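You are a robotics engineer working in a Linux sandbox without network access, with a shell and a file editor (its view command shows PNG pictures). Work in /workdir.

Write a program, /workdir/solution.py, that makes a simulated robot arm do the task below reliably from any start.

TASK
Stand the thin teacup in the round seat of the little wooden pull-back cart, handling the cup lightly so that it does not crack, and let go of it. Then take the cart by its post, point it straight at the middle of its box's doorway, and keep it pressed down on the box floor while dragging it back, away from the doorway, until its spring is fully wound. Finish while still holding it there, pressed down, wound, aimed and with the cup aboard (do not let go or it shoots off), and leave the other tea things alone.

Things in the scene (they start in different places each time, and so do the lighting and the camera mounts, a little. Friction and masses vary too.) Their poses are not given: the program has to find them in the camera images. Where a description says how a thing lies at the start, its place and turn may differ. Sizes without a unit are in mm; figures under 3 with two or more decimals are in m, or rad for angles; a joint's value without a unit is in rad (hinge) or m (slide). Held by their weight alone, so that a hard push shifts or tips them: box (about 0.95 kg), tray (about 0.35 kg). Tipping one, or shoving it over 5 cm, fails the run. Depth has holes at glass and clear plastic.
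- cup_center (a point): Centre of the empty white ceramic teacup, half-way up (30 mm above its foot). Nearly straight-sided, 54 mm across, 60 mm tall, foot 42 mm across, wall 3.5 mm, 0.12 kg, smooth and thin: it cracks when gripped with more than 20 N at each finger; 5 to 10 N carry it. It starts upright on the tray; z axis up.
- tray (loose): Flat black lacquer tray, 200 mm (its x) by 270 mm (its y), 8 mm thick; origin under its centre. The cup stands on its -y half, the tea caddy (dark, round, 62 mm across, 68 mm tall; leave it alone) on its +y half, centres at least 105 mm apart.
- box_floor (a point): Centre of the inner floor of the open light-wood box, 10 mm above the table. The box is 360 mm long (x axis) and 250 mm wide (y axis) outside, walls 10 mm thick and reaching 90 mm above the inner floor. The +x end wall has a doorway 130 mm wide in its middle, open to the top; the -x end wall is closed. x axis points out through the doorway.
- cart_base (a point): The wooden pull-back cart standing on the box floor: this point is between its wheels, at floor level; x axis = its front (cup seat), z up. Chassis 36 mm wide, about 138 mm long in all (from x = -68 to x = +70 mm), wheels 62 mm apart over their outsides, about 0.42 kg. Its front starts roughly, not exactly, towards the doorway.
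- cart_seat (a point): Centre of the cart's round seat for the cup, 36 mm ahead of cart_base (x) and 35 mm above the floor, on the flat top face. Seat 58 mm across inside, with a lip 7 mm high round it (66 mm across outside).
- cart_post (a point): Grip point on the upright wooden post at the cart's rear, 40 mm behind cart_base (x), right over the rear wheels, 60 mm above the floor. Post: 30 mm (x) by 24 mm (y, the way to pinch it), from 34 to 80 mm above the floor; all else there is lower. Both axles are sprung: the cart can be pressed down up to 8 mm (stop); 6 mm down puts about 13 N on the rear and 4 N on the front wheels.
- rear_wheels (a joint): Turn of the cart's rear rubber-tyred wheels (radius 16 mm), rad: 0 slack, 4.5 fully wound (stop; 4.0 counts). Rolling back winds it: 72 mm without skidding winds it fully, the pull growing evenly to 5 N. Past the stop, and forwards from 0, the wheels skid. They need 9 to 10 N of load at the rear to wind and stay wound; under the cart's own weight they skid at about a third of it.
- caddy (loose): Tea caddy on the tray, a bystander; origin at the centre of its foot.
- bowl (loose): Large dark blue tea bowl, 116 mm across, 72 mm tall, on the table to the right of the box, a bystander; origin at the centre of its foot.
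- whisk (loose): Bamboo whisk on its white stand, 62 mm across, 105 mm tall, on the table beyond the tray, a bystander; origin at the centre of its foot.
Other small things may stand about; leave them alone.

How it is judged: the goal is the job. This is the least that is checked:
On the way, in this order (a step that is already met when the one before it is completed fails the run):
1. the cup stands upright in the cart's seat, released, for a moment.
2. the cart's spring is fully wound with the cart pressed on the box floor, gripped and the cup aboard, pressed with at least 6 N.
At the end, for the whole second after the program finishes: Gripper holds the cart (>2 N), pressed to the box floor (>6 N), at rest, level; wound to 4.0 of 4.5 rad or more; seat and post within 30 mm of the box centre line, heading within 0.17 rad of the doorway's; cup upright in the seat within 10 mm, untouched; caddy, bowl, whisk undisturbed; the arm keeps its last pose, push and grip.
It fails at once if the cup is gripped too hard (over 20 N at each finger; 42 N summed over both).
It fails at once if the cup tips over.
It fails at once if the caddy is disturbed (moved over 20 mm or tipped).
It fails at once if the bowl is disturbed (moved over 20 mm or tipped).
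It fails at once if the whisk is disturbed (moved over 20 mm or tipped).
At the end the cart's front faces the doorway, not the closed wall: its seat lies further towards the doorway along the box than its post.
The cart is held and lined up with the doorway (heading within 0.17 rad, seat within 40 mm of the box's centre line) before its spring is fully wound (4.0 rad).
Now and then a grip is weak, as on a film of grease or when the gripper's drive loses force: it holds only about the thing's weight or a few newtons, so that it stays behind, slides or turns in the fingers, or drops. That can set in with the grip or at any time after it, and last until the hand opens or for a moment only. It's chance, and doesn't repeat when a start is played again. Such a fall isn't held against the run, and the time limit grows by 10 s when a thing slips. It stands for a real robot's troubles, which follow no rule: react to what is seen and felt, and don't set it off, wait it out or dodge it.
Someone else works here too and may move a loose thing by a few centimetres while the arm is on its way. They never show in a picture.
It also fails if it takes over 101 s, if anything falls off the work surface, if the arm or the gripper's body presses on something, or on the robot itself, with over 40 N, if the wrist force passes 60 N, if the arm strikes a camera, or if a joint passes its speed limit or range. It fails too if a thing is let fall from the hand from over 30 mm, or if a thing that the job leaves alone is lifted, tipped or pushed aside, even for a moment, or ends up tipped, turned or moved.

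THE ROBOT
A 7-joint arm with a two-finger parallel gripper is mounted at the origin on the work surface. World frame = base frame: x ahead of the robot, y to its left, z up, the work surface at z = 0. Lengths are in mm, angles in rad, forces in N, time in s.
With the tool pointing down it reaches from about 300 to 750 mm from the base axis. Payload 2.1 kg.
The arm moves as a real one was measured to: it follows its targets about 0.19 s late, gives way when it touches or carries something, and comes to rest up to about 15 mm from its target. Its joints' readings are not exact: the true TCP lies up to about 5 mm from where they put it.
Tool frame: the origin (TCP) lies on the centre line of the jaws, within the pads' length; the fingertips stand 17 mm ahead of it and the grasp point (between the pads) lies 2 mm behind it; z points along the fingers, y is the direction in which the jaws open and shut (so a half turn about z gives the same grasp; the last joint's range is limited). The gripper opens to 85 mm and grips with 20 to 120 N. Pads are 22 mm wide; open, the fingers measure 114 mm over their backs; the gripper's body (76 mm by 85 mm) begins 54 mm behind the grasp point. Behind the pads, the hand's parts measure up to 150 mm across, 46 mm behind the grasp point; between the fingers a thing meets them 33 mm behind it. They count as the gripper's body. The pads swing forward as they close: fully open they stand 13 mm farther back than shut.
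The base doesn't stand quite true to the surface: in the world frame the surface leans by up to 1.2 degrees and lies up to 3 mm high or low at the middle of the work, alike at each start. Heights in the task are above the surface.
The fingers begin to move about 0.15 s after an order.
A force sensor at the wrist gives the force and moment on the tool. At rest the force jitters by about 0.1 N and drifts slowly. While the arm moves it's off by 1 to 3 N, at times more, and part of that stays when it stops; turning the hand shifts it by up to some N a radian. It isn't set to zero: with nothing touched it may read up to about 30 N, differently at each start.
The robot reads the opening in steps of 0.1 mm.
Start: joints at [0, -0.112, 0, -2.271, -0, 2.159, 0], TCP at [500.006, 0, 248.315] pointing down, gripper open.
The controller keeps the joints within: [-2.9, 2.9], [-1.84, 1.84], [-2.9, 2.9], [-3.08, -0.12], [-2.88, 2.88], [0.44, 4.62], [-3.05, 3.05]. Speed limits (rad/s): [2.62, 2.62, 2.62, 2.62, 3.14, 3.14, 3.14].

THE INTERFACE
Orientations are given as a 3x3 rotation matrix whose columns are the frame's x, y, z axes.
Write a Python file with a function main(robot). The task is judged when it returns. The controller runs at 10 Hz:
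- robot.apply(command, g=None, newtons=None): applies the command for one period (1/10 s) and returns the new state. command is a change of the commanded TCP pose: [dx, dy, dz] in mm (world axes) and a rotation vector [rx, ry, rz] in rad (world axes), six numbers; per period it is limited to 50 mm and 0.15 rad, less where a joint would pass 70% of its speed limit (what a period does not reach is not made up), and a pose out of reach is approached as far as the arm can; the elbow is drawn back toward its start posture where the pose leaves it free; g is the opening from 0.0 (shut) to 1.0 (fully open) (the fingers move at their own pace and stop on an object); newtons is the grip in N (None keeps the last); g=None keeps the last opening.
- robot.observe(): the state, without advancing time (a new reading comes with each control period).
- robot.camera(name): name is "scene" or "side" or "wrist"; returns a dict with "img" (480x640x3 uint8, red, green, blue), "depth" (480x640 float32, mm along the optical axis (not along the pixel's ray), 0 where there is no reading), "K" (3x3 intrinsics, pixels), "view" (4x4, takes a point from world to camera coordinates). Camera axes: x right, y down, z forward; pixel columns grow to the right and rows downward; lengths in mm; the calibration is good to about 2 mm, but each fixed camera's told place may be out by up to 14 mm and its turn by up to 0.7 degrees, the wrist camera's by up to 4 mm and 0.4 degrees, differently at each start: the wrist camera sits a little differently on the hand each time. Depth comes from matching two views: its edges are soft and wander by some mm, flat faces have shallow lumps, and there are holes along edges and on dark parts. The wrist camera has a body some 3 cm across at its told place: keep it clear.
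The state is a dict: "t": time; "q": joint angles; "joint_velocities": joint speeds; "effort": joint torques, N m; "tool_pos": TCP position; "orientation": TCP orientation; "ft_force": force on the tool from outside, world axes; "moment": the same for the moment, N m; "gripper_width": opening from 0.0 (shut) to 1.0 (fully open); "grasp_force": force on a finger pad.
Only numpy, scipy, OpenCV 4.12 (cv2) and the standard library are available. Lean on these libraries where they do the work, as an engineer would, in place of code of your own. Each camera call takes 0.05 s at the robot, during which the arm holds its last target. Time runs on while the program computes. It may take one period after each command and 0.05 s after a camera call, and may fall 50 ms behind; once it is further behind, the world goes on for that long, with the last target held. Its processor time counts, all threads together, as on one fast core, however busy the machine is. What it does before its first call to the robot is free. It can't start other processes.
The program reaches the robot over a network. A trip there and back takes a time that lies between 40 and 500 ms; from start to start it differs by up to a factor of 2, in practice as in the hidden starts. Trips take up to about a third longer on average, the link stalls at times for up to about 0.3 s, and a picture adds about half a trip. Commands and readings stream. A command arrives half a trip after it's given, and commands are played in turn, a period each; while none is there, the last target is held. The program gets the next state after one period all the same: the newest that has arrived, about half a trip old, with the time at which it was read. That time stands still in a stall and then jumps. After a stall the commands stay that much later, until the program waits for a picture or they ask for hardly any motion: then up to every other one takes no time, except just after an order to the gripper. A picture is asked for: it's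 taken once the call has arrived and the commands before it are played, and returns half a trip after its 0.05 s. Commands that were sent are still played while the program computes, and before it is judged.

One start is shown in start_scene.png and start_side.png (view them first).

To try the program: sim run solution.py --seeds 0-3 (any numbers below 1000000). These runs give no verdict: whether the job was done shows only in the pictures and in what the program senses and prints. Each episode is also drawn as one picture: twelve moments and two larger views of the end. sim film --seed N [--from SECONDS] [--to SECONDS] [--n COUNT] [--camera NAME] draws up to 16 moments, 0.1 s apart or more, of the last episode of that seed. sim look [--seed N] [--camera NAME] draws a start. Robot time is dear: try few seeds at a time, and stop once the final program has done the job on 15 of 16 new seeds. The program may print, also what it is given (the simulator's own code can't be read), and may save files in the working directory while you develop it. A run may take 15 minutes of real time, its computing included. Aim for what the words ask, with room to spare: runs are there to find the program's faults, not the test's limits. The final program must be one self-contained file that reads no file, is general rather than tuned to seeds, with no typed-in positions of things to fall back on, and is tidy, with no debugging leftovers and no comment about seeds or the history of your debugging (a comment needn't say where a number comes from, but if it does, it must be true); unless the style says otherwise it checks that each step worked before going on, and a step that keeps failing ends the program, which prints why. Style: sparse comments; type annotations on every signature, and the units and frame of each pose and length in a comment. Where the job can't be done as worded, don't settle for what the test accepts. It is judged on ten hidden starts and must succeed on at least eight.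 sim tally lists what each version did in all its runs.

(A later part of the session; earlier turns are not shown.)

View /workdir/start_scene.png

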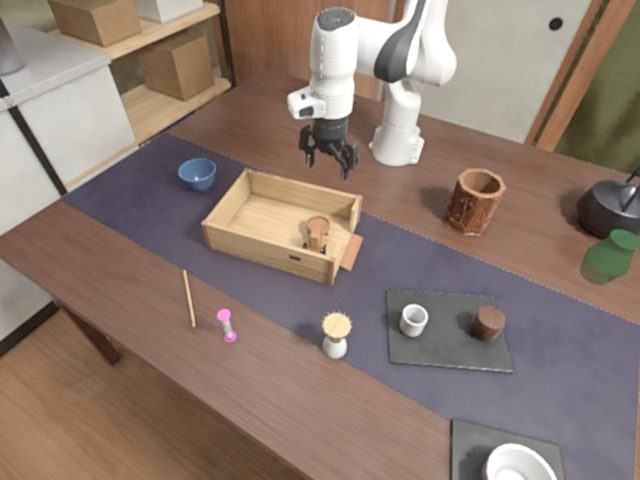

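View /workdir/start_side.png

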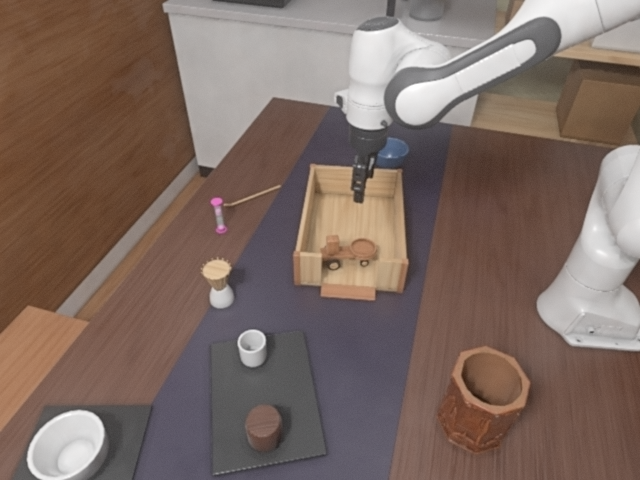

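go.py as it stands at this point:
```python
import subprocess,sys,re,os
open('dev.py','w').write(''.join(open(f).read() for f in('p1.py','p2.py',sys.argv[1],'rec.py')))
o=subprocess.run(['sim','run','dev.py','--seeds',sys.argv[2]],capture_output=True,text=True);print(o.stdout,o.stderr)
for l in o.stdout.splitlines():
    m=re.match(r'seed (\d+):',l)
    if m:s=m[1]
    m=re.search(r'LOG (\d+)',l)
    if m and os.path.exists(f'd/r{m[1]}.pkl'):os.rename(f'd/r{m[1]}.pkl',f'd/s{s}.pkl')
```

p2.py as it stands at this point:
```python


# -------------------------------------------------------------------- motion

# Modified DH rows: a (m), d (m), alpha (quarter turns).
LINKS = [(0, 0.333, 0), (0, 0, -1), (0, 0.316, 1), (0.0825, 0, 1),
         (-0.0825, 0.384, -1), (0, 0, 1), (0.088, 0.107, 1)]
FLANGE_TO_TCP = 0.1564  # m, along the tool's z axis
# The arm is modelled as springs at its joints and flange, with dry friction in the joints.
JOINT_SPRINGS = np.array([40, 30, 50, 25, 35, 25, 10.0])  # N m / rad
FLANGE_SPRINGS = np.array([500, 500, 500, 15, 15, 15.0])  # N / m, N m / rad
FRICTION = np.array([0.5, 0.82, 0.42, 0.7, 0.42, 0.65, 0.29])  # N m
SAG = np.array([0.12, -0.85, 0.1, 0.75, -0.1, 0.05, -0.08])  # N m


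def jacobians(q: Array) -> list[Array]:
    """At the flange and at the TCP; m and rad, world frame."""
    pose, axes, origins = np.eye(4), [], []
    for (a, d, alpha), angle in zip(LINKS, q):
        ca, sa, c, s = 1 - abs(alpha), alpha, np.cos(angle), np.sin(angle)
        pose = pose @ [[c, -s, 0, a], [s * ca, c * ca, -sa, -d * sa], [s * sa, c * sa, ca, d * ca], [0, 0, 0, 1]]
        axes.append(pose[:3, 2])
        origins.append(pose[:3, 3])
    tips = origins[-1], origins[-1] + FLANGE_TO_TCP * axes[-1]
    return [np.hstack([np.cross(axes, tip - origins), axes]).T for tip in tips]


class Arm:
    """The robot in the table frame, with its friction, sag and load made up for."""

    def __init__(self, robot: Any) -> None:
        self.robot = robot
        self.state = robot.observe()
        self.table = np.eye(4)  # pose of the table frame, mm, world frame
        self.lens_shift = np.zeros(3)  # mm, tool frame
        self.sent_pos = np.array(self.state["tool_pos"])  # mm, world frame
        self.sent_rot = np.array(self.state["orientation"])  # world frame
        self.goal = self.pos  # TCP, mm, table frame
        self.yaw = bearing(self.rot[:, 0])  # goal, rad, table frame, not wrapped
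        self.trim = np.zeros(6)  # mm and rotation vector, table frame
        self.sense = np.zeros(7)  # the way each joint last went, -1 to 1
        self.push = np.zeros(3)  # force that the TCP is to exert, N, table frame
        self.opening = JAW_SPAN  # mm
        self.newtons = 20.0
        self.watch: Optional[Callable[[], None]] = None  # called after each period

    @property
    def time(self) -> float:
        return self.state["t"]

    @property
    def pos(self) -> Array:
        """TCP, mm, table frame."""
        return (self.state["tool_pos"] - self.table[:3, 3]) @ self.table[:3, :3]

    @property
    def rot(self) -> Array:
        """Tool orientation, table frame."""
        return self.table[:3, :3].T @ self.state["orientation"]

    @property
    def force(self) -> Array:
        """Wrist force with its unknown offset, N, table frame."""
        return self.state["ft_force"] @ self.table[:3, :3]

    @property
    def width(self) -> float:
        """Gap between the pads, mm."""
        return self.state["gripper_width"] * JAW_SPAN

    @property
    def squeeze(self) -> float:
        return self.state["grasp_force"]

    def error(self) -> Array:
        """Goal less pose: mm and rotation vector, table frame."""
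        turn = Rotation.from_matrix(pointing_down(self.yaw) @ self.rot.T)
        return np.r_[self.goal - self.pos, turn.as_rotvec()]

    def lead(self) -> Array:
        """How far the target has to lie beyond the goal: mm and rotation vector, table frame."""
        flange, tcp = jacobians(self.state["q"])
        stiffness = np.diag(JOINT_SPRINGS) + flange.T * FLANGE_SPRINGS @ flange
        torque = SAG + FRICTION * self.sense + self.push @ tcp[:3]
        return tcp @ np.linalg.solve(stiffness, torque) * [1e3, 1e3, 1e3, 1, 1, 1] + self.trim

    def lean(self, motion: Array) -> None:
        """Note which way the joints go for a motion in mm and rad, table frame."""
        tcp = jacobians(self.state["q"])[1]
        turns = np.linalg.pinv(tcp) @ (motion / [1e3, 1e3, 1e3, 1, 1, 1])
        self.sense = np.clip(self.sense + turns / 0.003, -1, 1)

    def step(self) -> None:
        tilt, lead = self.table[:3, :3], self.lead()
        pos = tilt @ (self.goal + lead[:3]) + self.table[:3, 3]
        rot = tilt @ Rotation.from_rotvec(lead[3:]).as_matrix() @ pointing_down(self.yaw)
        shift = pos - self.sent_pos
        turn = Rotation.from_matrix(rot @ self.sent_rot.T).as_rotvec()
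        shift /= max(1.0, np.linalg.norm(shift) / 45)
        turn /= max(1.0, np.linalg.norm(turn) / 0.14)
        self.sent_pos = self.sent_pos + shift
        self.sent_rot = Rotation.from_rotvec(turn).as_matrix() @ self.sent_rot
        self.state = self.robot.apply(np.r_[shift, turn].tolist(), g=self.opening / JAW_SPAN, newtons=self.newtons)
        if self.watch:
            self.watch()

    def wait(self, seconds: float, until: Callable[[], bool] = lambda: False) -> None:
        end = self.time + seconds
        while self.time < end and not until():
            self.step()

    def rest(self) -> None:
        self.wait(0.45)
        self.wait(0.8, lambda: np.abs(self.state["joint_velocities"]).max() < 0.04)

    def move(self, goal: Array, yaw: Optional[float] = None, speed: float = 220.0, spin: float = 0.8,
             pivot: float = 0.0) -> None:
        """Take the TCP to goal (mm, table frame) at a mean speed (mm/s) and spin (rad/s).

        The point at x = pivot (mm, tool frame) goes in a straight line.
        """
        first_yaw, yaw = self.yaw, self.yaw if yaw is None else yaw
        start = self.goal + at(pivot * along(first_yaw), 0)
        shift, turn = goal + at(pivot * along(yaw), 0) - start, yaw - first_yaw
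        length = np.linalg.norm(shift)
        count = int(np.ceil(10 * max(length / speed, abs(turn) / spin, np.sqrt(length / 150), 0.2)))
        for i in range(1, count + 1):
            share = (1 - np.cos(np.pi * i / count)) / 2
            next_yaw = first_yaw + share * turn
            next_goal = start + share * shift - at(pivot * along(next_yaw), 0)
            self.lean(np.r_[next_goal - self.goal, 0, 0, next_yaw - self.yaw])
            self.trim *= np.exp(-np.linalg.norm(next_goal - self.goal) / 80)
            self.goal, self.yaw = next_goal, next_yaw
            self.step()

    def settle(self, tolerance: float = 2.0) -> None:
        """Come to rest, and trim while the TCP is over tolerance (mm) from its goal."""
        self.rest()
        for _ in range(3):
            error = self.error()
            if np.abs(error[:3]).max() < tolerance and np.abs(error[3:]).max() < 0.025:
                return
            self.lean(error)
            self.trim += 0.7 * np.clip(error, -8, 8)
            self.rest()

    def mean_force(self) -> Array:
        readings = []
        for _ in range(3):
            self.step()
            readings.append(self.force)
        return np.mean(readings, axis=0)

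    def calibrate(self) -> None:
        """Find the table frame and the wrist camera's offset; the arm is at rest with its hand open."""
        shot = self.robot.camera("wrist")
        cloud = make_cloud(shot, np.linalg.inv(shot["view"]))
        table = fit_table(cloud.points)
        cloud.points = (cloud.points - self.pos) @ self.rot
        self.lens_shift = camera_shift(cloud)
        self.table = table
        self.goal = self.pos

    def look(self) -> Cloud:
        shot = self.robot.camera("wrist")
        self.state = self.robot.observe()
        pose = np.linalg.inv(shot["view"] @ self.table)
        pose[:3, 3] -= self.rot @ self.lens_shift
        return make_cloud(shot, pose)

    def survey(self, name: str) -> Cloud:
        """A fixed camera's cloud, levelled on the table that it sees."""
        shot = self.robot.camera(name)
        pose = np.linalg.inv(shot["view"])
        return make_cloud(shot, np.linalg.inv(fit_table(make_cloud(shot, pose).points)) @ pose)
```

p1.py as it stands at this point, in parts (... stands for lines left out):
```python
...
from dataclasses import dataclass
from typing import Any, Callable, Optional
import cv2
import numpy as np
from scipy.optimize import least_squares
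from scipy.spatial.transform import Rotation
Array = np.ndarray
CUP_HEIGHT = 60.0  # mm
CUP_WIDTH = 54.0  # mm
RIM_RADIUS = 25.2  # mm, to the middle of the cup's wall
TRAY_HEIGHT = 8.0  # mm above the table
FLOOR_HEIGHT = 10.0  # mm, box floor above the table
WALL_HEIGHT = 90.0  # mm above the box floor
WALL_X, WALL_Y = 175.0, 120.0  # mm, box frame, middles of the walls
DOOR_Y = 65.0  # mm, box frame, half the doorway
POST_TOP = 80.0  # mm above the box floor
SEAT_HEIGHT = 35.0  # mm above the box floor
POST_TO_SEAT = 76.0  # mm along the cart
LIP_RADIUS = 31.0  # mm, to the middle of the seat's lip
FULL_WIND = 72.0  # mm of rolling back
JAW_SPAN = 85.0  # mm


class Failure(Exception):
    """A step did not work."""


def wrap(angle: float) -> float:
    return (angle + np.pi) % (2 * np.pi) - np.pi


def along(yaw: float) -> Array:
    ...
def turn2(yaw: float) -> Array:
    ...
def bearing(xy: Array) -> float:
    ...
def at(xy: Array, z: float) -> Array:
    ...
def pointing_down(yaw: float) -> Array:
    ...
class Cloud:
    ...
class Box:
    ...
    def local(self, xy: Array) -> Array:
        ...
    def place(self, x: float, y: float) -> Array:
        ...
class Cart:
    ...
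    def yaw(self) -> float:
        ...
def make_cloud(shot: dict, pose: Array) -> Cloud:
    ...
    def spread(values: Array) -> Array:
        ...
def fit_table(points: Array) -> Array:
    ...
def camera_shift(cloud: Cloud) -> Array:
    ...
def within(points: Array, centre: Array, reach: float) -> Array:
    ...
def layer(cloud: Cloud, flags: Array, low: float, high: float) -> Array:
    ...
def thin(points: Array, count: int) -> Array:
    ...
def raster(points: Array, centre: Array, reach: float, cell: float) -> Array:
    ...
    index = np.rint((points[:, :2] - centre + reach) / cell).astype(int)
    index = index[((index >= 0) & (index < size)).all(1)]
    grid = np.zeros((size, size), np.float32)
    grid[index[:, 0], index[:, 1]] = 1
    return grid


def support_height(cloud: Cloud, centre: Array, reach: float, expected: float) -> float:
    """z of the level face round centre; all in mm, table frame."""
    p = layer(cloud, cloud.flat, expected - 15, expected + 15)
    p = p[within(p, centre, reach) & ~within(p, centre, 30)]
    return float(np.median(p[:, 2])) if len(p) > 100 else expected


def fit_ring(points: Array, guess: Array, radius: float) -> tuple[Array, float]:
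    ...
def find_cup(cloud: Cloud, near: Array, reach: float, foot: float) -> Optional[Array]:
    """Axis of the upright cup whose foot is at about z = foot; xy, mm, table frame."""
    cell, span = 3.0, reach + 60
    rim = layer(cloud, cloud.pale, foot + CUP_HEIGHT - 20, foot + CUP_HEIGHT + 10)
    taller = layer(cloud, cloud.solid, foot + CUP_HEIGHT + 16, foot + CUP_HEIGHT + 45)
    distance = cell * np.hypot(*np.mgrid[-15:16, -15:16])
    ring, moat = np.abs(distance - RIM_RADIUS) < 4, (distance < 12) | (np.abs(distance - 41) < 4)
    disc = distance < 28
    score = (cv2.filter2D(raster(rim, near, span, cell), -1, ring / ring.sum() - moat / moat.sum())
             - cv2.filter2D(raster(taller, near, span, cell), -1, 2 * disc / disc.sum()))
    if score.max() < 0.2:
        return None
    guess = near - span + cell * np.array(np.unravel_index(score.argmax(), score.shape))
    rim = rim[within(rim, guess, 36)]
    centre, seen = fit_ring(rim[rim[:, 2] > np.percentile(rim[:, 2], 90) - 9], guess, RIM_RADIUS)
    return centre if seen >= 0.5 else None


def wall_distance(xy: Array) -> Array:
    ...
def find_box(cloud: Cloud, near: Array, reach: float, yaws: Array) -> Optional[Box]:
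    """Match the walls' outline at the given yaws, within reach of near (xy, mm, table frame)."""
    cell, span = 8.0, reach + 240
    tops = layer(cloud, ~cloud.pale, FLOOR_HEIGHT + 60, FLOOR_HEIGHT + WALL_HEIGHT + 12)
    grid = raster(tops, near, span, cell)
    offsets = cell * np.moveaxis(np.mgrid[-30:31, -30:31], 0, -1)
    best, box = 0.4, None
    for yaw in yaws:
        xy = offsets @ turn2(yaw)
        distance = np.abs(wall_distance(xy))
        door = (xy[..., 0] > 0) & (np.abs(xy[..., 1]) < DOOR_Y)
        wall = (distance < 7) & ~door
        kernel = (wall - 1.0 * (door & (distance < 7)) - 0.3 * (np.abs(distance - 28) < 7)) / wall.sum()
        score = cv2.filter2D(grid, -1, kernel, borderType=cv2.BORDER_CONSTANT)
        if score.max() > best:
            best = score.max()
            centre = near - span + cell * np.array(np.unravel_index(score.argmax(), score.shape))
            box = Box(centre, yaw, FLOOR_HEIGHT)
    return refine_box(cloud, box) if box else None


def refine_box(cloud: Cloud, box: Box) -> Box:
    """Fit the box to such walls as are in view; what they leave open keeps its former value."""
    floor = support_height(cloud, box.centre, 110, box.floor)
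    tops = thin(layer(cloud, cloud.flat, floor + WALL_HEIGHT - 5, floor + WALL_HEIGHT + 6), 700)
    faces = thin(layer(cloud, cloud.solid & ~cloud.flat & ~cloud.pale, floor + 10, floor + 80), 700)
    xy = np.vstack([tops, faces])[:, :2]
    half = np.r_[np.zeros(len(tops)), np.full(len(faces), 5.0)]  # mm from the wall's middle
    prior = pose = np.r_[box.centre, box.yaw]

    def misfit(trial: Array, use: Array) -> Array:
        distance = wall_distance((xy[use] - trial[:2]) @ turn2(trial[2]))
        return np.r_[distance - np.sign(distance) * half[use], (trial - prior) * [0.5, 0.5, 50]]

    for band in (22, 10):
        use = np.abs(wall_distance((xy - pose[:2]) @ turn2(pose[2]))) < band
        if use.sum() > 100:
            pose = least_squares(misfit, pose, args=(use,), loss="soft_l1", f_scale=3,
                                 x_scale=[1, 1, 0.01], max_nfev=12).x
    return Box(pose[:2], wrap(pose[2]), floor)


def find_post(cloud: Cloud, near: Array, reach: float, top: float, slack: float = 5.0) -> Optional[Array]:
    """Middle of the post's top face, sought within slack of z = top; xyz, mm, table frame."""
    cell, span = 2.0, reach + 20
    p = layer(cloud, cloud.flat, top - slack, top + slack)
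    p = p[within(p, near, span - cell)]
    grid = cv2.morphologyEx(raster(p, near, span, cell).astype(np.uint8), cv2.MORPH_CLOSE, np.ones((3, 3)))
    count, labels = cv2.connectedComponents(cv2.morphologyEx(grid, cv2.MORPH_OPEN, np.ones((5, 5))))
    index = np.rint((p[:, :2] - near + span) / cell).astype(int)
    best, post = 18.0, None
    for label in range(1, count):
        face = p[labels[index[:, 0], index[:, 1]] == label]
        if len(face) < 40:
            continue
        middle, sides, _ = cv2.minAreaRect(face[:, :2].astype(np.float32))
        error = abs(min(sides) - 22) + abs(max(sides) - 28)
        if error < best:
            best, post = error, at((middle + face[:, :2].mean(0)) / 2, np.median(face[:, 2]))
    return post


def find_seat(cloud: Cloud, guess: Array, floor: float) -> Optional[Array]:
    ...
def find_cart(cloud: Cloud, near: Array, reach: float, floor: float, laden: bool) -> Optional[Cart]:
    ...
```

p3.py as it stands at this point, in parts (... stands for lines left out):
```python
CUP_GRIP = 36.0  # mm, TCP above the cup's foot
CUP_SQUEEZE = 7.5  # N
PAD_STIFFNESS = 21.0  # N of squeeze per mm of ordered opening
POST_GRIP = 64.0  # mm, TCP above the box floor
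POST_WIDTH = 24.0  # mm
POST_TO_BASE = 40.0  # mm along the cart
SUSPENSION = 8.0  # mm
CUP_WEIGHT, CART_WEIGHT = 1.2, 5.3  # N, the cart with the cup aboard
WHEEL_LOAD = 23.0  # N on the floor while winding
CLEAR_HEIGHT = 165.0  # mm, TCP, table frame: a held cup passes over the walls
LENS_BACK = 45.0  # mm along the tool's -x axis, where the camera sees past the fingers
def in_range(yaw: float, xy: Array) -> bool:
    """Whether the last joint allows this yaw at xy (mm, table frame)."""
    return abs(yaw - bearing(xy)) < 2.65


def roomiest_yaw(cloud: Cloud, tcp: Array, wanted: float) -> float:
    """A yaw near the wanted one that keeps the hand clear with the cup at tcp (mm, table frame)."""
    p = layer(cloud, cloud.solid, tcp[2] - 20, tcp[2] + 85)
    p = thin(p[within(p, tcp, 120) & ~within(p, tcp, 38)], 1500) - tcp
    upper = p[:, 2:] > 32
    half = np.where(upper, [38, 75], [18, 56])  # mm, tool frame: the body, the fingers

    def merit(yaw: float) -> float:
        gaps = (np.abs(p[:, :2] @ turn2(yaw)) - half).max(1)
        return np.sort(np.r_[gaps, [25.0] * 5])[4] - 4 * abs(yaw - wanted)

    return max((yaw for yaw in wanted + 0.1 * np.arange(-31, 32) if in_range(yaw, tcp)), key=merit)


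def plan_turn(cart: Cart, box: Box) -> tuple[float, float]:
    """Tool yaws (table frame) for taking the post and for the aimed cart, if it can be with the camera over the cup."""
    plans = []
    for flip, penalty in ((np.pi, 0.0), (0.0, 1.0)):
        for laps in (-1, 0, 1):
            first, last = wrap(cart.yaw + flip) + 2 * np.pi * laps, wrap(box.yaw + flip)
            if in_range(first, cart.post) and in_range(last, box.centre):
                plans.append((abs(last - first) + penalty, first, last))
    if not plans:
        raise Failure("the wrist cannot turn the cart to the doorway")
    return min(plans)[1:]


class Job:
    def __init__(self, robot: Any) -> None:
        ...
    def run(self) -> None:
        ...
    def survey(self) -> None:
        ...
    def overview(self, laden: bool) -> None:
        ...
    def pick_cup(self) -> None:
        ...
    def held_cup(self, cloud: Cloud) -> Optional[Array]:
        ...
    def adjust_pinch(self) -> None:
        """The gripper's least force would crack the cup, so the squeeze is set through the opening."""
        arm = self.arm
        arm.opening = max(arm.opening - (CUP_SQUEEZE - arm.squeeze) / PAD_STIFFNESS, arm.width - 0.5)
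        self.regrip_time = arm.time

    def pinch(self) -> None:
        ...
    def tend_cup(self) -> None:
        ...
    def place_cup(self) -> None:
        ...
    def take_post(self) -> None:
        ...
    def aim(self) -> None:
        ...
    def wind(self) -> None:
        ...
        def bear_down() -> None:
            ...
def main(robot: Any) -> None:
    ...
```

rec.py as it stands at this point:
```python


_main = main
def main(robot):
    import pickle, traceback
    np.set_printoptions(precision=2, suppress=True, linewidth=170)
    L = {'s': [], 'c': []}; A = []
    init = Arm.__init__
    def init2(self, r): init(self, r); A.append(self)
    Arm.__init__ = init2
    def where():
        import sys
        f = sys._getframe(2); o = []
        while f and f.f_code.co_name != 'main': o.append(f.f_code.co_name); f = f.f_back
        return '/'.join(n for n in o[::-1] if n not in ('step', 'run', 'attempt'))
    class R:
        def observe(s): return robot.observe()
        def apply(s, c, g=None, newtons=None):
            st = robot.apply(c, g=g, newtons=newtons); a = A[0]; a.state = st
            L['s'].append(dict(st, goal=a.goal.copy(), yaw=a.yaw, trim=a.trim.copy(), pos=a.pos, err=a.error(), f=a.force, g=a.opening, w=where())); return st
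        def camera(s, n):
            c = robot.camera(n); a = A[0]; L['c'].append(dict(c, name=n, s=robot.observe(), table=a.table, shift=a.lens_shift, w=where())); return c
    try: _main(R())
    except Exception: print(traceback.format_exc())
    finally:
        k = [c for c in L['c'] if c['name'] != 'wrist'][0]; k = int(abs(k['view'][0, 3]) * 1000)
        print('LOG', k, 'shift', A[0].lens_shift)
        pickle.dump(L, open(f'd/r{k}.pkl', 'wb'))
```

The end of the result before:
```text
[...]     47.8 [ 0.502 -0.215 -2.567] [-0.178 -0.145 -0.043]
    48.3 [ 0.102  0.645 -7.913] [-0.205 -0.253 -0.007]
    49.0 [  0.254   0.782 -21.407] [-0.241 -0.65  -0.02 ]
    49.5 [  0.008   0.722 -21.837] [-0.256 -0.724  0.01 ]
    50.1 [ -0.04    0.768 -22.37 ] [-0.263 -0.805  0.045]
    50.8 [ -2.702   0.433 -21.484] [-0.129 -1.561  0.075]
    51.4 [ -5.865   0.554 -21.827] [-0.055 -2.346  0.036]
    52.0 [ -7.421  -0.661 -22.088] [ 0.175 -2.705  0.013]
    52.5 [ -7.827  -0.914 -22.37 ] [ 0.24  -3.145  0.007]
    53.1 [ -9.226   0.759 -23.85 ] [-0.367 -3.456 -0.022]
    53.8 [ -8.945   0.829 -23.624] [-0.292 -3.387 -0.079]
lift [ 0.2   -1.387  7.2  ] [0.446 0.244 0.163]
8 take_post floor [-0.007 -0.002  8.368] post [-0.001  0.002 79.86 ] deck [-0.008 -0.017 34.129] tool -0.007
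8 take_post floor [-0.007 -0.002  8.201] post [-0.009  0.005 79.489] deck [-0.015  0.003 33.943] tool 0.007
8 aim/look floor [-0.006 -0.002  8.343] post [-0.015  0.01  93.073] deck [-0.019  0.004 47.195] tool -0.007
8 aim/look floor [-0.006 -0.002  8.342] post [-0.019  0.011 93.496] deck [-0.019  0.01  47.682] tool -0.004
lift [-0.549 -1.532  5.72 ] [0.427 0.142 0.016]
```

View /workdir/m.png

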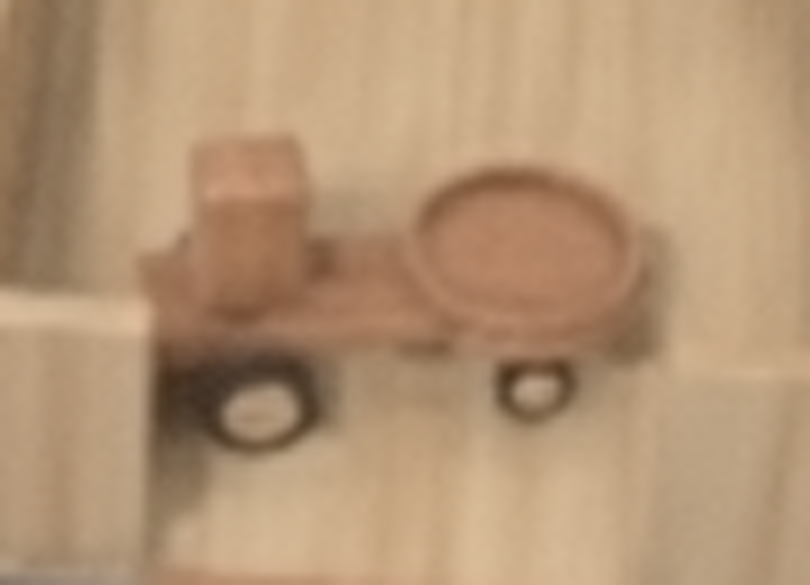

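```bash
cd /workdir; python3 - <<'E'
import re
s=open('p1.py').read()
def rep(a,b):
    global s
    assert s.count(a)==1,a
    s=s.replace(a,b)
def fn(name,new):
    global s
    s,n=re.subn(r'def '+name+r'\(.*?(?=\n\n\n|\Z)',lambda m:new.strip('\n'),s,flags=re.S);assert n==1
fn('pointing_down','''def pointing_down(yaw: float, pitch: float = 0.0) -> Array:
    """Tool orientation in the table frame; a positive pitch raises the tool's x axis."""
    return Rotation.from_euler("ZY", [yaw, -pitch]).as_matrix() @ np.diag([1.0, -1.0, -1.0])''')
rep('"""Axis of the upright cup whose foot is at about z = foot; xy, mm, table frame."""','"""Middle of the foot of an upright cup that stands at about z = foot; xyz, mm, table frame."""')
rep('''    centre, seen = fit_ring(rim[rim[:, 2] > np.percentile(rim[:, 2], 90) - 9], guess, RIM_RADIUS)
    return centre if seen >= 0.5 else None''','''    top = np.percentile(rim[:, 2], 90)
    centre, seen = fit_ring(rim[rim[:, 2] > top - 9], guess, RIM_RADIUS)
    return at(centre, top - CUP_HEIGHT) if seen >= 0.5 else None''')
rep("    return refine_box(cloud, box) if box else None","    return box")
rep('"""Fit the box to such walls as are in view; what they leave open keeps its former value."""','"""Fit the box to the walls seen from over its inside; what they leave open keeps its former value."""')
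rep("half = np.r_[np.zeros(len(tops)), np.full(len(faces), 5.0)]  # mm from the wall's middle","inset = np.r_[np.zeros(len(tops)), np.full(len(faces), 5.0)]  # mm from the wall's middle")
rep("distance - np.sign(distance) * half[use]","distance + inset[use]")
rep("for band in (22, 10):","for band in (40, 10):")
rep("top: float, slack: float = 5.0)","top: float)");rep("sought within slack of z = top","sought at about z = top");rep("top - slack, top + slack","top - 5, top + 5")
fn('find_seat','''def fit_lip(cloud: Cloud, guess: Array, floor: float) -> Optional[Array]:
    """Centre of the seat from the part of its lip that is in view; xy, mm, table frame."""
    deck = layer(cloud, cloud.solid, floor + SEAT_HEIGHT - 5, floor + SEAT_HEIGHT + 12)
    inside = deck[within(deck, guess, 25), 2]
    if len(inside) < 50:
        return None
    centre, seen = fit_ring(deck[deck[:, 2] > np.median(inside) + 3], guess, LIP_RADIUS)
    return centre if seen >= 0.3 else None


def find_seat(cloud: Cloud, near: Array, reach: float, floor: float) -> Optional[Array]:
    """Centre of the empty seat within reach of near; xy, mm, table frame."""
    cell, span = 3.0, reach + 45
    deck = layer(cloud, cloud.flat, floor + SEAT_HEIGHT - 5, floor + SEAT_HEIGHT + 10)
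    disc = cell * np.hypot(*np.mgrid[-11:12, -11:12]) < LIP_RADIUS
    score = cv2.filter2D(raster(deck, near, span, cell), -1, disc / disc.sum(), borderType=cv2.BORDER_CONSTANT)
    return fit_lip(cloud, peak(score, near, span, cell), floor) if score.max() > 0.4 else None''')
fn('find_cart','''def find_cart(cloud: Cloud, box: Box, laden: bool) -> Optional[Cart]:
    """If laden, the cart counts as found only with the cup standing down in its seat."""
    post = find_post(cloud, box.centre, 200, box.floor + POST_TOP)
    if post is None:
        return None
    if laden:
        cup = find_cup(cloud, post[:2], POST_TO_SEAT, box.floor + SEAT_HEIGHT)
        seat = cup[:2] if cup is not None and cup_tilt(cloud, cup) < 0.11 else None
    else:
        seat = find_seat(cloud, post[:2], POST_TO_SEAT, box.floor)
    if seat is None or abs(np.linalg.norm(seat - post[:2]) - POST_TO_SEAT) > 9:
        return None
    return Cart(post[:2], seat, box.floor)


def slope(points: Array) -> Array:
    """Rise of a face per mm of x and of y, in its points' frame."""
    offsets = points - points.mean(0)
    return np.linalg.lstsq(offsets[:, :2], offsets[:, 2], rcond=None)[0]


def cup_tilt(cloud: Cloud, cup: Array) -> float:
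    """Tilt of the inner bottom of the cup with its foot at cup (mm, table frame), seen from above."""
    bottom = layer(cloud, cloud.flat, cup[2] - 5, cup[2] + 18)
    bottom = bottom[within(bottom, cup, 13)]
    return float(np.linalg.norm(slope(bottom))) if len(bottom) > 30 else np.inf


def held_cup(cloud: Cloud, tcp: Array, rot: Array) -> Optional[Array]:
    """From the TCP to the foot of the cup between the fingers; all in mm, table frame."""
    p = layer(cloud, cloud.pale & cloud.flat, tcp[2] - 12, tcp[2] + 35)
    p = p[within(p, tcp, 45) & (np.abs((p - tcp) @ rot[:, 1]) < 24)]
    if len(p) < 50:
        return None
    centre, seen = fit_ring(p, tcp, RIM_RADIUS)
    return at(centre, np.median(p[:, 2]) - CUP_HEIGHT) - tcp if seen > 0.2 else None


def held_post(cloud: Cloud, tcp: Array, rot: Array) -> Optional[Array]:
    """The post's top between the fingers: x and height over the TCP (mm) and pitch, tool frame.

    tcp (mm) and rot are the tool's pose in the table frame.
    """
    p = (layer(cloud, cloud.flat, tcp[2] - 5, tcp[2] + 34) - tcp) @ rot * [1, 1, -1]
    p = p[(np.abs(p[:, 0]) < 32) & (np.abs(p[:, 1]) < 7)]
    if len(p) < 200:
        return None
    middle = np.median(p[:, 0])
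    face = p[np.abs(p[:, 0] - middle) < 10]
    if len(face) < 100:
        return None
    return np.array([middle, face[:, 2].mean(), slope(face)[0]])''')
s=s.replace("near - span + cell * np.array(np.unravel_index(score.argmax(), score.shape))","peak(score, near, span, cell)")
rep('def support_height(','''def peak(score: Array, centre: Array, reach: float, cell: float) -> Array:
    """Where a score over such a raster is highest; xy, mm, the raster's frame."""
    return centre - reach + cell * np.array(np.unravel_index(score.argmax(), score.shape))


def support_height(''')
open('p1.py','w').write(s.rstrip()+'\n')

s=open('p2.py').read()
s=s.replace("pointing_down(self.yaw)","pointing_down(self.yaw, self.pitch)")
rep("        self.trim = np.zeros(6)","        self.pitch = 0.0  # goal, rad\n        self.trim = np.zeros(6)")
rep("pivot: float = 0.0) -> None:","pivot: float = 0.0, bump: float = np.inf) -> None:")
rep("goes in a straight line.","goes in a straight line. A change of force over bump (N) fails.")
rep("        length = np.linalg.norm(shift)\n","        length, force = np.linalg.norm(shift), self.force\n")
rep('''next_goal, next_yaw
            self.step()
''','''next_goal, next_yaw
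            self.step()
            if np.linalg.norm(self.force - force) > bump:
                self.goal = self.pos
                raise Failure("the hand met something on its way")
''')
rep("self.trim += 0.7 * np.clip(error, -8, 8)","self.trim += 0.75 * np.clip(error, -8, 8)")
open('p2.py','w').write(s)
E
cat > p3.py <<'E'


# ------------------------------------------------------------------- the job

CUP_GRIP = 36.0  # mm, TCP above the cup's foot
CUP_SQUEEZE = 7.5  # N
PAD_STIFFNESS = 22.0  # N of squeeze per mm of ordered opening
SEAT_DIP = 3.0  # mm that the seat sinks under the cup
POST_GRIP = 64.0  # mm, TCP above the box floor
POST_WIDTH = 24.0  # mm
POST_TO_BASE = 40.0  # mm along the cart
SUSPENSION = 8.0  # mm
CART_LIFT = 13.0  # mm
CUP_WEIGHT, CART_WEIGHT = 1.2, 5.6  # N, the cart with the cup aboard
WHEEL_LOAD = 22.0  # N on the floor while winding
NOSE_UP = 0.015  # rad, keeps that load on the rear wheels
FULL_PULL = 5.0  # N
CLEAR_HEIGHT = 165.0  # mm, TCP, table frame: a held cup passes over the walls
REACH = 735.0  # mm from the base axis
TRIES = 4


def in_range(yaw: float, xy: Array) -> bool:
    """Whether the last joint allows this yaw at xy (mm, table frame)."""
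    return abs(yaw - bearing(xy)) < 2.65


def viewpoint(xy: Array, yaw: float, z: float) -> Array:
    """Where the TCP goes for the wrist camera to look down on xy; all in mm, table frame."""
    spot = xy[:2] + 55 * along(yaw)
    return at(spot * min(1.0, REACH / np.linalg.norm(spot)), z)


def roomiest_yaw(cloud: Cloud, tcp: Array, wanted: float) -> float:
    """A yaw near the wanted one that keeps the hand clear with the cup at tcp (mm, table frame)."""
    p = layer(cloud, cloud.solid, tcp[2] - 20, tcp[2] + 85)
    p = thin(p[within(p, tcp, 120) & ~within(p, tcp, 38)], 1500) - tcp
    half = np.where(p[:, 2:] > 32, [38, 75], [18, 56])  # mm, tool frame: the body, the fingers

    def merit(yaw: float) -> float:
        gaps = (np.abs(p[:, :2] @ turn2(yaw)) - half).max(1)
        return np.sort(np.r_[gaps, [25.0] * 5])[4] - 4 * abs(yaw - wanted)

    return max((yaw for yaw in wanted + 0.1 * np.arange(-31, 32) if in_range(yaw, tcp)), key=merit)


def plan_turn(cart: Cart, box: Box) -> tuple[float, float]:
    """Tool yaws (table frame) at the post and once the cart is aimed; the camera is best over the cup."""
    plans = []
    for flip, penalty in ((np.pi, 0.0), (0.0, 1.5)):
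        first, last = wrap(cart.yaw + flip), wrap(box.yaw + flip)
        if in_range(first, cart.post) and in_range(last, box.centre):
            plans.append((abs(last - first) + penalty, first, last))
    if not plans:
        raise Failure("the wrist cannot turn the cart to the doorway")
    return min(plans)[1:]


class Job:
    def __init__(self, robot: Any) -> None:
        self.arm = Arm(robot)
        self.box: Optional[Box] = None
        self.cart: Optional[Cart] = None
        self.cup: Optional[Array] = None  # its foot where last known, mm, table frame
        self.seat_yaw = 0.0  # tool yaw for seating the cup, table frame
        self.pinch_time = 0.0
        self.hold = np.zeros(3)  # held_post() when the post was gripped
        self.stand = 0.0  # TCP z when the post was gripped, mm, table frame

    def run(self) -> None:
        self.arm.calibrate()
        self.attempt("finding the things", self.find_things)
        self.attempt("seating the cup", self.seat_cup)
        self.attempt("winding the cart", self.wind_cart)

    def attempt(self, name: str, action: Callable[[bool], None]) -> None:
        for count in range(TRIES):
            try:
                return action(count > 0)
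            except Failure as failure:
                print(f"{self.arm.time:.1f} s, {name}: {failure}")
        raise Failure(f"{name} failed {TRIES} times")

    def rise(self, z: float = CLEAR_HEIGHT) -> None:
        """Straight up to z (mm, table frame)."""
        if self.arm.goal[2] < z:
            self.arm.move(at(self.arm.goal, z), speed=100)

    def open_hand(self, width: float) -> None:
        """Let go, opening to width (mm)."""
        arm = self.arm
        arm.watch, arm.push, arm.opening = None, np.zeros(3), width
        arm.wait(1.5, lambda: arm.width > width - 4)

    # Looking

    def find_things(self, again: bool) -> None:
        self.box = self.cup = None
        if again:
            self.rise(380)
        for name in ("side", "scene") if again else ("scene", "side"):
            cloud = self.arm.survey(name)
            if self.box is None:
                self.box = find_box(cloud, self.arm.pos[:2], 350, np.arange(-np.pi, np.pi, np.pi / 45))
            if self.cup is None:
                self.cup = find_cup(cloud, np.zeros(2), REACH, TRAY_HEIGHT)
            if self.box is not None and self.cup is not None:
                break
        else:
            raise Failure("no box in view" if self.box is None else "no upright cup in view")
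        if not self.note_empty_cart(self.view_box(self.box.centre, self.arm.yaw, 280)):
            raise Failure("no cart in the box")

    def view_box(self, xy: Array, yaw: float, z: float) -> Cloud:
        """Look down on xy with the TCP at height z (mm, table frame), and update the box."""
        self.arm.move(viewpoint(xy, yaw, z), yaw)
        self.arm.rest()
        cloud = self.arm.look()
        found = find_box(cloud, self.box.centre, 40, self.box.yaw + 0.06 * np.arange(-4, 5))
        self.box = refine_box(cloud, found or self.box)
        return cloud

    def note_empty_cart(self, cloud: Cloud) -> bool:
        cart = find_cart(cloud, self.box, laden=False)
        if cart is not None:
            tcp = at(cart.seat, cart.floor + SEAT_HEIGHT + CUP_GRIP)
            self.cart, self.seat_yaw = cart, roomiest_yaw(cloud, tcp, plan_turn(cart, self.box)[0])
        return cart is not None

    def cup_is_seated(self) -> bool:
        """Look down on the seat, and update the cart."""
        self.rise(140)
        cloud = self.view_box(self.cart.seat, plan_turn(self.cart, self.box)[0], 210)
        cup = find_cup(cloud, self.box.centre, 160, self.box.floor + SEAT_HEIGHT)
        cart = find_cart(cloud, self.box, laden=True)
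        if cart is None and cup is not None:
            self.cup = cup
            cart = find_cart(self.view_box(cup, self.arm.yaw, 180), self.box, laden=True)
        if cart is None:
            self.note_empty_cart(cloud)
            return False
        self.cart = cart
        return True

    def spot_cup(self, yaw: float) -> Cloud:
        """Find the cup from above where it was last known, or else where a fixed camera sees it."""
        arm = self.arm
        for name in (None, "scene", "side"):
            guess = find_cup(arm.survey(name), np.zeros(2), REACH, TRAY_HEIGHT) if name else self.cup
            if guess is None:
                continue
            arm.move(viewpoint(guess, yaw, CLEAR_HEIGHT), yaw)
            arm.rest()
            cloud = arm.look()
            for foot in (TRAY_HEIGHT, FLOOR_HEIGHT + SEAT_HEIGHT):
                cup = find_cup(cloud, guess[:2], 110, foot)
                if cup is not None:
                    self.cup = cup
                    return cloud
        raise Failure("no upright cup in view")

    # The cup

    def seat_cup(self, again: bool) -> None:
        if again and np.linalg.norm(self.cup[:2] - self.cart.seat) < 40 and self.cup_is_seated():
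            return
        self.rise()
        self.reach_cup()
        self.lift_cup()
        self.place_cup()
        if not self.cup_is_seated():
            raise Failure("the cup does not stand in the seat")

    def reach_cup(self) -> None:
        arm = self.arm
        arm.opening = JAW_SPAN
        wanted = float(np.clip(self.seat_yaw / 2, -0.9, 1.3))
        cloud = self.spot_cup(wanted)
        yaw = roomiest_yaw(cloud, self.cup + [0, 0, CUP_GRIP], wanted)
        for _ in range(TRIES):
            arm.move(self.cup + [0, 0, CUP_HEIGHT + 28], yaw, speed=120, bump=12)
            arm.settle(4)
            cup = find_cup(arm.look(), self.cup[:2], 70, self.cup[2])
            if cup is None:
                raise Failure("the cup is no longer under the hand")
            self.cup = cup
            if np.linalg.norm((cup - arm.pos)[:2]) < 8:
                break
        else:
            raise Failure("the hand does not get over the cup")
        for _ in range(TRIES):
            arm.move(self.cup + [0, 0, CUP_GRIP], speed=55, bump=7)
            arm.settle(1.5)
            cup = find_cup(arm.look(), self.cup[:2], 40, self.cup[2])
            if cup is None or np.linalg.norm(cup - self.cup) > 15:
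                break
            self.cup = cup
            if np.linalg.norm((cup - arm.pos)[:2]) < 3.5:
                return
        raise Failure("the cup is not between the fingers")

    def adjust_pinch(self) -> None:
        arm = self.arm
        arm.opening = max(arm.opening - (CUP_SQUEEZE - arm.squeeze) / PAD_STIFFNESS, arm.width - 0.5)
        self.pinch_time = arm.time

    def pinch(self) -> bool:
        """The gripper's least force would crack the cup, so the squeeze is set through the opening."""
        arm = self.arm
        arm.opening, arm.newtons = CUP_WIDTH + 1.5, 20.0
        arm.wait(2.0, lambda: arm.width < arm.opening + 0.2)
        end = arm.time + 9
        while arm.squeeze < 1.0 and arm.width > CUP_WIDTH - 5 and arm.time < end:
            arm.opening = min(arm.opening, arm.width - 0.45)
            arm.step()
        arm.wait(0.3)
        for _ in range(6):
            if abs(arm.squeeze - CUP_SQUEEZE) < 1.5:
                break
            squeeze = arm.squeeze
            self.adjust_pinch()
            arm.wait(0.9, lambda: abs(arm.squeeze - squeeze) > 0.8)
            arm.wait(0.1)
        return abs(arm.squeeze - CUP_SQUEEZE) < 3

    def tend_cup(self) -> None:
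        arm = self.arm
        if arm.squeeze > 0.3:
            self.cup = arm.pos - [0, 0, CUP_GRIP]
        if abs(arm.squeeze - CUP_SQUEEZE) > 2.3 and arm.time > self.pinch_time + 0.9:
            self.adjust_pinch()

    def lift_cup(self) -> None:
        arm = self.arm
        down = arm.goal.copy()
        if not self.pinch():
            self.open_hand(JAW_SPAN)
            raise Failure("no steady light grip on the cup")
        before = self.cup - arm.pos
        arm.watch, arm.push[2] = self.tend_cup, CUP_WEIGHT
        arm.move(down + [0, 0, 18], speed=40)
        arm.rest()
        foot = held_cup(arm.look(), arm.pos, arm.rot)
        if foot is None or foot[2] < before[2] - 4 or arm.squeeze < 3:
            arm.move(down + [0, 0, 0 if foot is None else before[2] - foot[2]], speed=30)
            arm.rest()
            self.open_hand(JAW_SPAN)
            raise Failure("the cup slipped on being lifted")

    def view_from_cup(self) -> tuple[Cloud, Array, float]:
        """A cloud, the held cup's foot from the TCP and the z of the box floor; mm, table frame."""
        arm = self.arm
        cloud = arm.look()
        foot = held_cup(cloud, arm.pos, arm.rot)
        if foot is None:
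            self.open_hand(72)
            raise Failure("the cup slipped out of the hand")
        return cloud, foot, support_height(cloud, self.cart.seat, 100, self.cart.floor)

    def place_cup(self) -> None:
        arm, cart = self.arm, self.cart
        for _ in range(TRIES):
            self.rise()
            arm.move(viewpoint(cart.seat, self.seat_yaw, CLEAR_HEIGHT), self.seat_yaw, speed=180)
            arm.rest()
            cloud, foot, floor = self.view_from_cup()
            seat = find_seat(cloud, cart.seat, 70, floor)
            if seat is None:
                continue
            cart.post, cart.seat = cart.post + seat - cart.seat, seat
            arm.move(at(seat, floor + WALL_HEIGHT + 12) - foot, speed=110)
            arm.move(at(seat, floor + SEAT_HEIGHT + 20) - foot, speed=65)
            arm.settle(3)
            cloud, foot, floor = self.view_from_cup()
            lip = fit_lip(cloud, seat, floor)
            sunk = arm.pos[2] + foot[2] < floor + SEAT_HEIGHT + 12  # a cup that has slid hides the lip
            if sunk or (lip is not None and np.linalg.norm(lip - seat) < 5):
                arm.move(at(seat if sunk else (seat + lip) / 2, floor + SEAT_HEIGHT - SEAT_DIP) - foot, speed=24)
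                arm.settle(2.5)
                self.open_hand(70)
                return
        raise Halt("the seat cannot be made out, so the cup stays in the hand")

    # The cart

    def wind_cart(self, again: bool) -> None:
        if again and not self.cup_is_seated():
            raise Failure("no cart with the cup in its seat in view")
        yaw, aimed = plan_turn(self.cart, self.box)
        self.reach_post(yaw)
        try:
            self.grip_post()
            self.aim(aimed)
            self.wind()
        except Failure:
            self.release_cart()
            raise

    def reach_post(self, yaw: float) -> None:
        arm = self.arm
        arm.opening = 48.0
        post = at(self.cart.post, self.cart.floor + POST_TOP)
        for _ in range(TRIES):
            arm.move(post + [0, 0, 45], yaw, speed=130, bump=12)
            arm.settle(4)
            post = find_post(arm.look(), post[:2], 60, post[2])
            if post is None or np.linalg.norm(post[:2] - self.cart.post) > 15:
                raise Failure("the cart is no longer under the hand")
            if np.linalg.norm((post - arm.pos)[:2]) < 7:
                arm.move(post - [0, 0, POST_TOP - POST_GRIP], speed=60, bump=8)
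                arm.settle(2)
                return
        raise Failure("the hand does not get over the post")

    def has_post(self) -> bool:
        return abs(self.arm.width - POST_WIDTH) < 4

    def grip_post(self) -> None:
        arm = self.arm
        arm.opening, arm.newtons = 0.0, 90.0
        arm.wait(2.0, lambda: arm.squeeze > 60)
        hold = held_post(arm.look(), arm.pos, arm.rot)
        self.stand = arm.pos[2]
        if hold is None or abs(hold[0]) > 8 or abs(hold[2]) > 0.12:
            raise Failure("the post is not square between the fingers")
        self.hold = hold
        self.feel_post()

    def feel_post(self) -> None:
        if not self.has_post() or self.arm.squeeze < 30:
            raise Failure("the grip on the post gave way")

    def view_from_post(self) -> tuple[Cloud, float]:
        """A cloud and the post's pitch in the tool frame, provided that the post has not slipped."""
        cloud = self.arm.look()
        hold = held_post(cloud, self.arm.pos, self.arm.rot)
        if hold is None or np.any(np.abs(hold - self.hold) > [4, 3, 0.06]):
            raise Failure("the post slipped in the fingers")
        return cloud, hold[2]

    def aim_error(self) -> tuple[float, float]:
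        """The held post's distance from the box's centre line (mm) and the cart's angle to that line."""
        return abs(self.box.local(self.arm.pos[:2])[1]), abs(self.arm.rot[:2, 1] @ along(self.box.yaw))

    def aim(self, yaw: float) -> None:
        """Carry the cart just clear of the floor onto the centre line, turning it about its middle."""
        arm, box = self.arm, self.box
        ahead = np.sign(np.cos(yaw - box.yaw))  # the cart's front along the tool's x axis
        pivot, height = ahead * POST_TO_BASE, self.stand + CART_LIFT
        arm.watch, arm.push[2] = self.feel_post, CART_WEIGHT
        arm.pitch = ahead * NOSE_UP - self.hold[2]
        arm.move(at(arm.goal, height), speed=25)
        arm.settle(4.5)
        self.view_from_post()
        base = box.local(arm.goal[:2] + pivot * along(arm.yaw))
        roomy = np.clip(base, [-75, -20], [75, 20])  # mm, box frame: here the cart turns clear of the walls
        if np.linalg.norm(roomy - base) > 3:
            arm.move(at(box.place(*roomy) - pivot * along(arm.yaw), height), speed=50, bump=12)
        x = np.clip(roomy[0], 30, 60) - POST_TO_BASE  # mm, box frame: leaves room to wind
        for _ in range(TRIES):
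            arm.move(at(self.box.place(x, 0), height), yaw + wrap(self.box.yaw - box.yaw),
                     speed=55, spin=0.7, pivot=pivot, bump=18)
            arm.settle(4)
            cloud, pitch = self.view_from_post()
            self.box = refine_box(cloud, self.box)
            offset, angle = self.aim_error()
            if offset < 7 and angle < 0.04:
                arm.pitch = ahead * NOSE_UP - pitch
                return
        raise Failure("the cart does not line up with the doorway")

    def wind(self) -> None:
        arm = self.arm
        hanging = arm.mean_force()
        back = -along(self.box.yaw)
        start = arm.goal[:2].copy()
        loads = []

        def travel() -> float:
            return (arm.pos[:2] - start) @ back

        def bear_down() -> None:
            self.feel_post()
            if arm.pos[2] < self.stand - SUSPENSION - 4.5:
                raise Failure("the fingers slid down the post")
            loads.append(arm.force[2] - hanging[2])
            arm.push[2] = max(arm.push[2] - 0.08 * (WHEEL_LOAD - loads[-1]), -30)
            arm.push[:2] = back * FULL_PULL * np.clip((arm.goal[:2] - start) @ back / FULL_WIND, 0, 1.2)

        try:
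            arm.move(at(start, self.stand - SUSPENSION + 1), speed=28)
            for push in np.linspace(CART_WEIGHT, CART_WEIGHT - WHEEL_LOAD, 7):
                arm.push[2] = push
                arm.step()
            arm.wait(0.4)
            arm.watch = bear_down
            arm.wait(0.3)
            arm.wait(3.0, lambda: loads[-1] > 0.8 * WHEEL_LOAD)
            start, loads = arm.pos[:2], loads[-1:]
            for _ in range(TRIES):
                arm.move(arm.goal + at((FULL_WIND + 16 - travel()) * back, 0), speed=27)
                arm.rest()
                if travel() > FULL_WIND + 4:
                    break
            pull = (hanging - arm.mean_force())[:2] @ back
            if travel() < FULL_WIND or pull < 0.8 * FULL_PULL or min(loads) < 0.6 * WHEEL_LOAD:
                raise Failure(f"not wound: {travel():.0f} mm back, pull {pull:.1f} N, least load {min(loads):.1f} N")
            arm.goal[:2] -= 2 * back  # eases the pull so that the tyres stop skidding
            arm.step()
            self.check_end()
        except Failure:
            arm.watch = None
            if self.has_post() and travel() > 3:
                arm.push[:] = 0, 0, -8
                arm.move(at(start - 4 * back, arm.goal[2]), speed=60)  # unwind before letting go
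                arm.rest()
            raise
        print(f"{arm.time:.1f} s, done: {travel():.0f} mm back, pull {pull:.1f} N, wheel load {loads[-1]:.1f} N")

    def check_end(self) -> None:
        arm = self.arm
        cloud, _ = self.view_from_post()
        self.box = refine_box(cloud, self.box)
        offset, angle = self.aim_error()
        if offset > 15 or angle > 0.08:
            raise Failure("the cart left its line while being wound")
        seat = arm.pos[:2] + POST_TO_SEAT * along(self.box.yaw)
        foot = self.box.floor + SEAT_HEIGHT - SUSPENSION
        views = (arm.survey(name) if name else cloud for name in (None, "side", "scene"))
        if all(find_cup(view, seat, 20, foot) is None for view in views):
            raise Halt("the cart is wound and held, but no camera sees the cup aboard")
        arm.step()

    def release_cart(self) -> None:
        arm = self.arm
        arm.watch, arm.push, arm.pitch = None, np.zeros(3), 0.0
        if self.has_post():
            arm.move(at(arm.pos, min(self.stand, arm.pos[2] + SUSPENSION)), speed=30)
            arm.rest()
        self.open_hand(48)
        ahead = np.sign(np.cos(plan_turn(self.cart, self.box)[0] - self.cart.yaw))
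        self.cart = Cart(arm.pos[:2], arm.pos[:2] + ahead * POST_TO_SEAT * along(arm.yaw), self.box.floor)


def main(robot: Any) -> None:
    try:
        Job(robot).run()
    except (Failure, Halt) as reason:
        print(f"Stopped: {reason}")
E
python3 - <<'E'
s=open('/workdir/p1.py').read()
s=s.replace('''    """A step did not work."""
''','''    """A step did not work, and may be tried again."""


class Halt(Exception):
    """The job cannot go on."""
''');open('/workdir/p1.py','w').write(s)
s=open('/workdir/rec.py').read()
s=s.replace("    try: _main(R())","""    def spy(n):
        f=globals()[n]
        def g(*a,**k):
            r=f(*a,**k);L.setdefault('v',[]).append((round(A[0].time,1),n,r));return r
        globals()[n]=g
    for n in('find_cup','find_cart','held_cup','held_post','refine_box','fit_lip','cup_tilt','plan_turn'):spy(n)
    try: _main(R())""").replace("print('LOG', k, 'shift', A[0].lens_shift)","""print('LOG', k, 'cupmax', round(max([0]+[s['grasp_force'] for s in L['s'] if 'seat_cup' in s['w']]),1),'turn',np.array([v[2] for v in L['v'] if v[1]=='plan_turn'][-1:]),'tilt',np.array([v[2] for v in L['v'] if v[1]=='cup_tilt']),'dist',np.array([np.linalg.norm(v[2].post-v[2].seat) for v in L['v'] if v[1]=='find_cart' and v[2]]))""")
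open('/workdir/rec.py','w').write(s)
E
cat p1.py p2.py p3.py > solution.py; python3 go.py p3.py 4-7
```

```text
seed 4: ran (51.14 s, 0.28 s of it while the program computed)
  peaks (forces smoothed over 0.04 s; joint_speed as a share of its limit): {'wrist_N': 18.32, 'joint_speed': 0.39}
  printed:
    49.6 s, done: 81 mm back, pull 7.9 N, wheel load 22.0 N
    LOG 274953 cupmax 6.6 turn [[-1.94 -1.74]] tilt [0.05] dist [75.3  71.08]
seed 5: ran (70.36 s, 0.28 s of it while the program computed)
  peaks (forces smoothed over 0.04 s; joint_speed as a share of its limit): {'wrist_N': 19.68, 'joint_speed': 0.44}
  printed:
    48.1 s, winding the cart: the post slipped in the fingers
    68.7 s, done: 91 mm back, pull 8.7 N, wheel load 22.1 N
    LOG 343987 cupmax 12.4 turn [[-1.65 -1.65]] tilt [0.04 0.04] dist [75.92 70.23 71.65]
seed 6: ran (46.87 s, 0.17 s of it while the program computed)
  peaks (forces smoothed over 0.04 s; joint_speed as a share of its limit): {'wrist_N': 18.11, 'joint_speed': 0.44}
  printed:
    45.4 s, done: 81 mm back, pull 7.3 N, wheel load 22.1 N
    LOG 299203 cupmax 9.9 turn [[-1.62 -1.61]] tilt [0.03] dist [74.94 72.64]
seed 7: ran (57.1 s, 0.22 s of it while the program computed)
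  peaks (forces smoothed over 0.04 s; joint_speed as a share of its limit): {'wrist_N': 19.4, 'joint_speed': 0.33}
  printed:
    55.4 s, done: 78 mm back, pull 8.1 N, wheel load 21.9 N
    LOG 308538 cupmax 7.0 turn [[ 0.83 -1.68]] tilt [0.04] dist [75.49 74.5 ]
seed 4 drawn, picture: /workdir/pics/film_11_4.png
seed 5 drawn, picture: /workdir/pics/film_11_5.png
seed 6 drawn, picture: /workdir/pics/film_11_6.png
seed 7 drawn, picture: /workdir/pics/film_11_7.png
4 run
```

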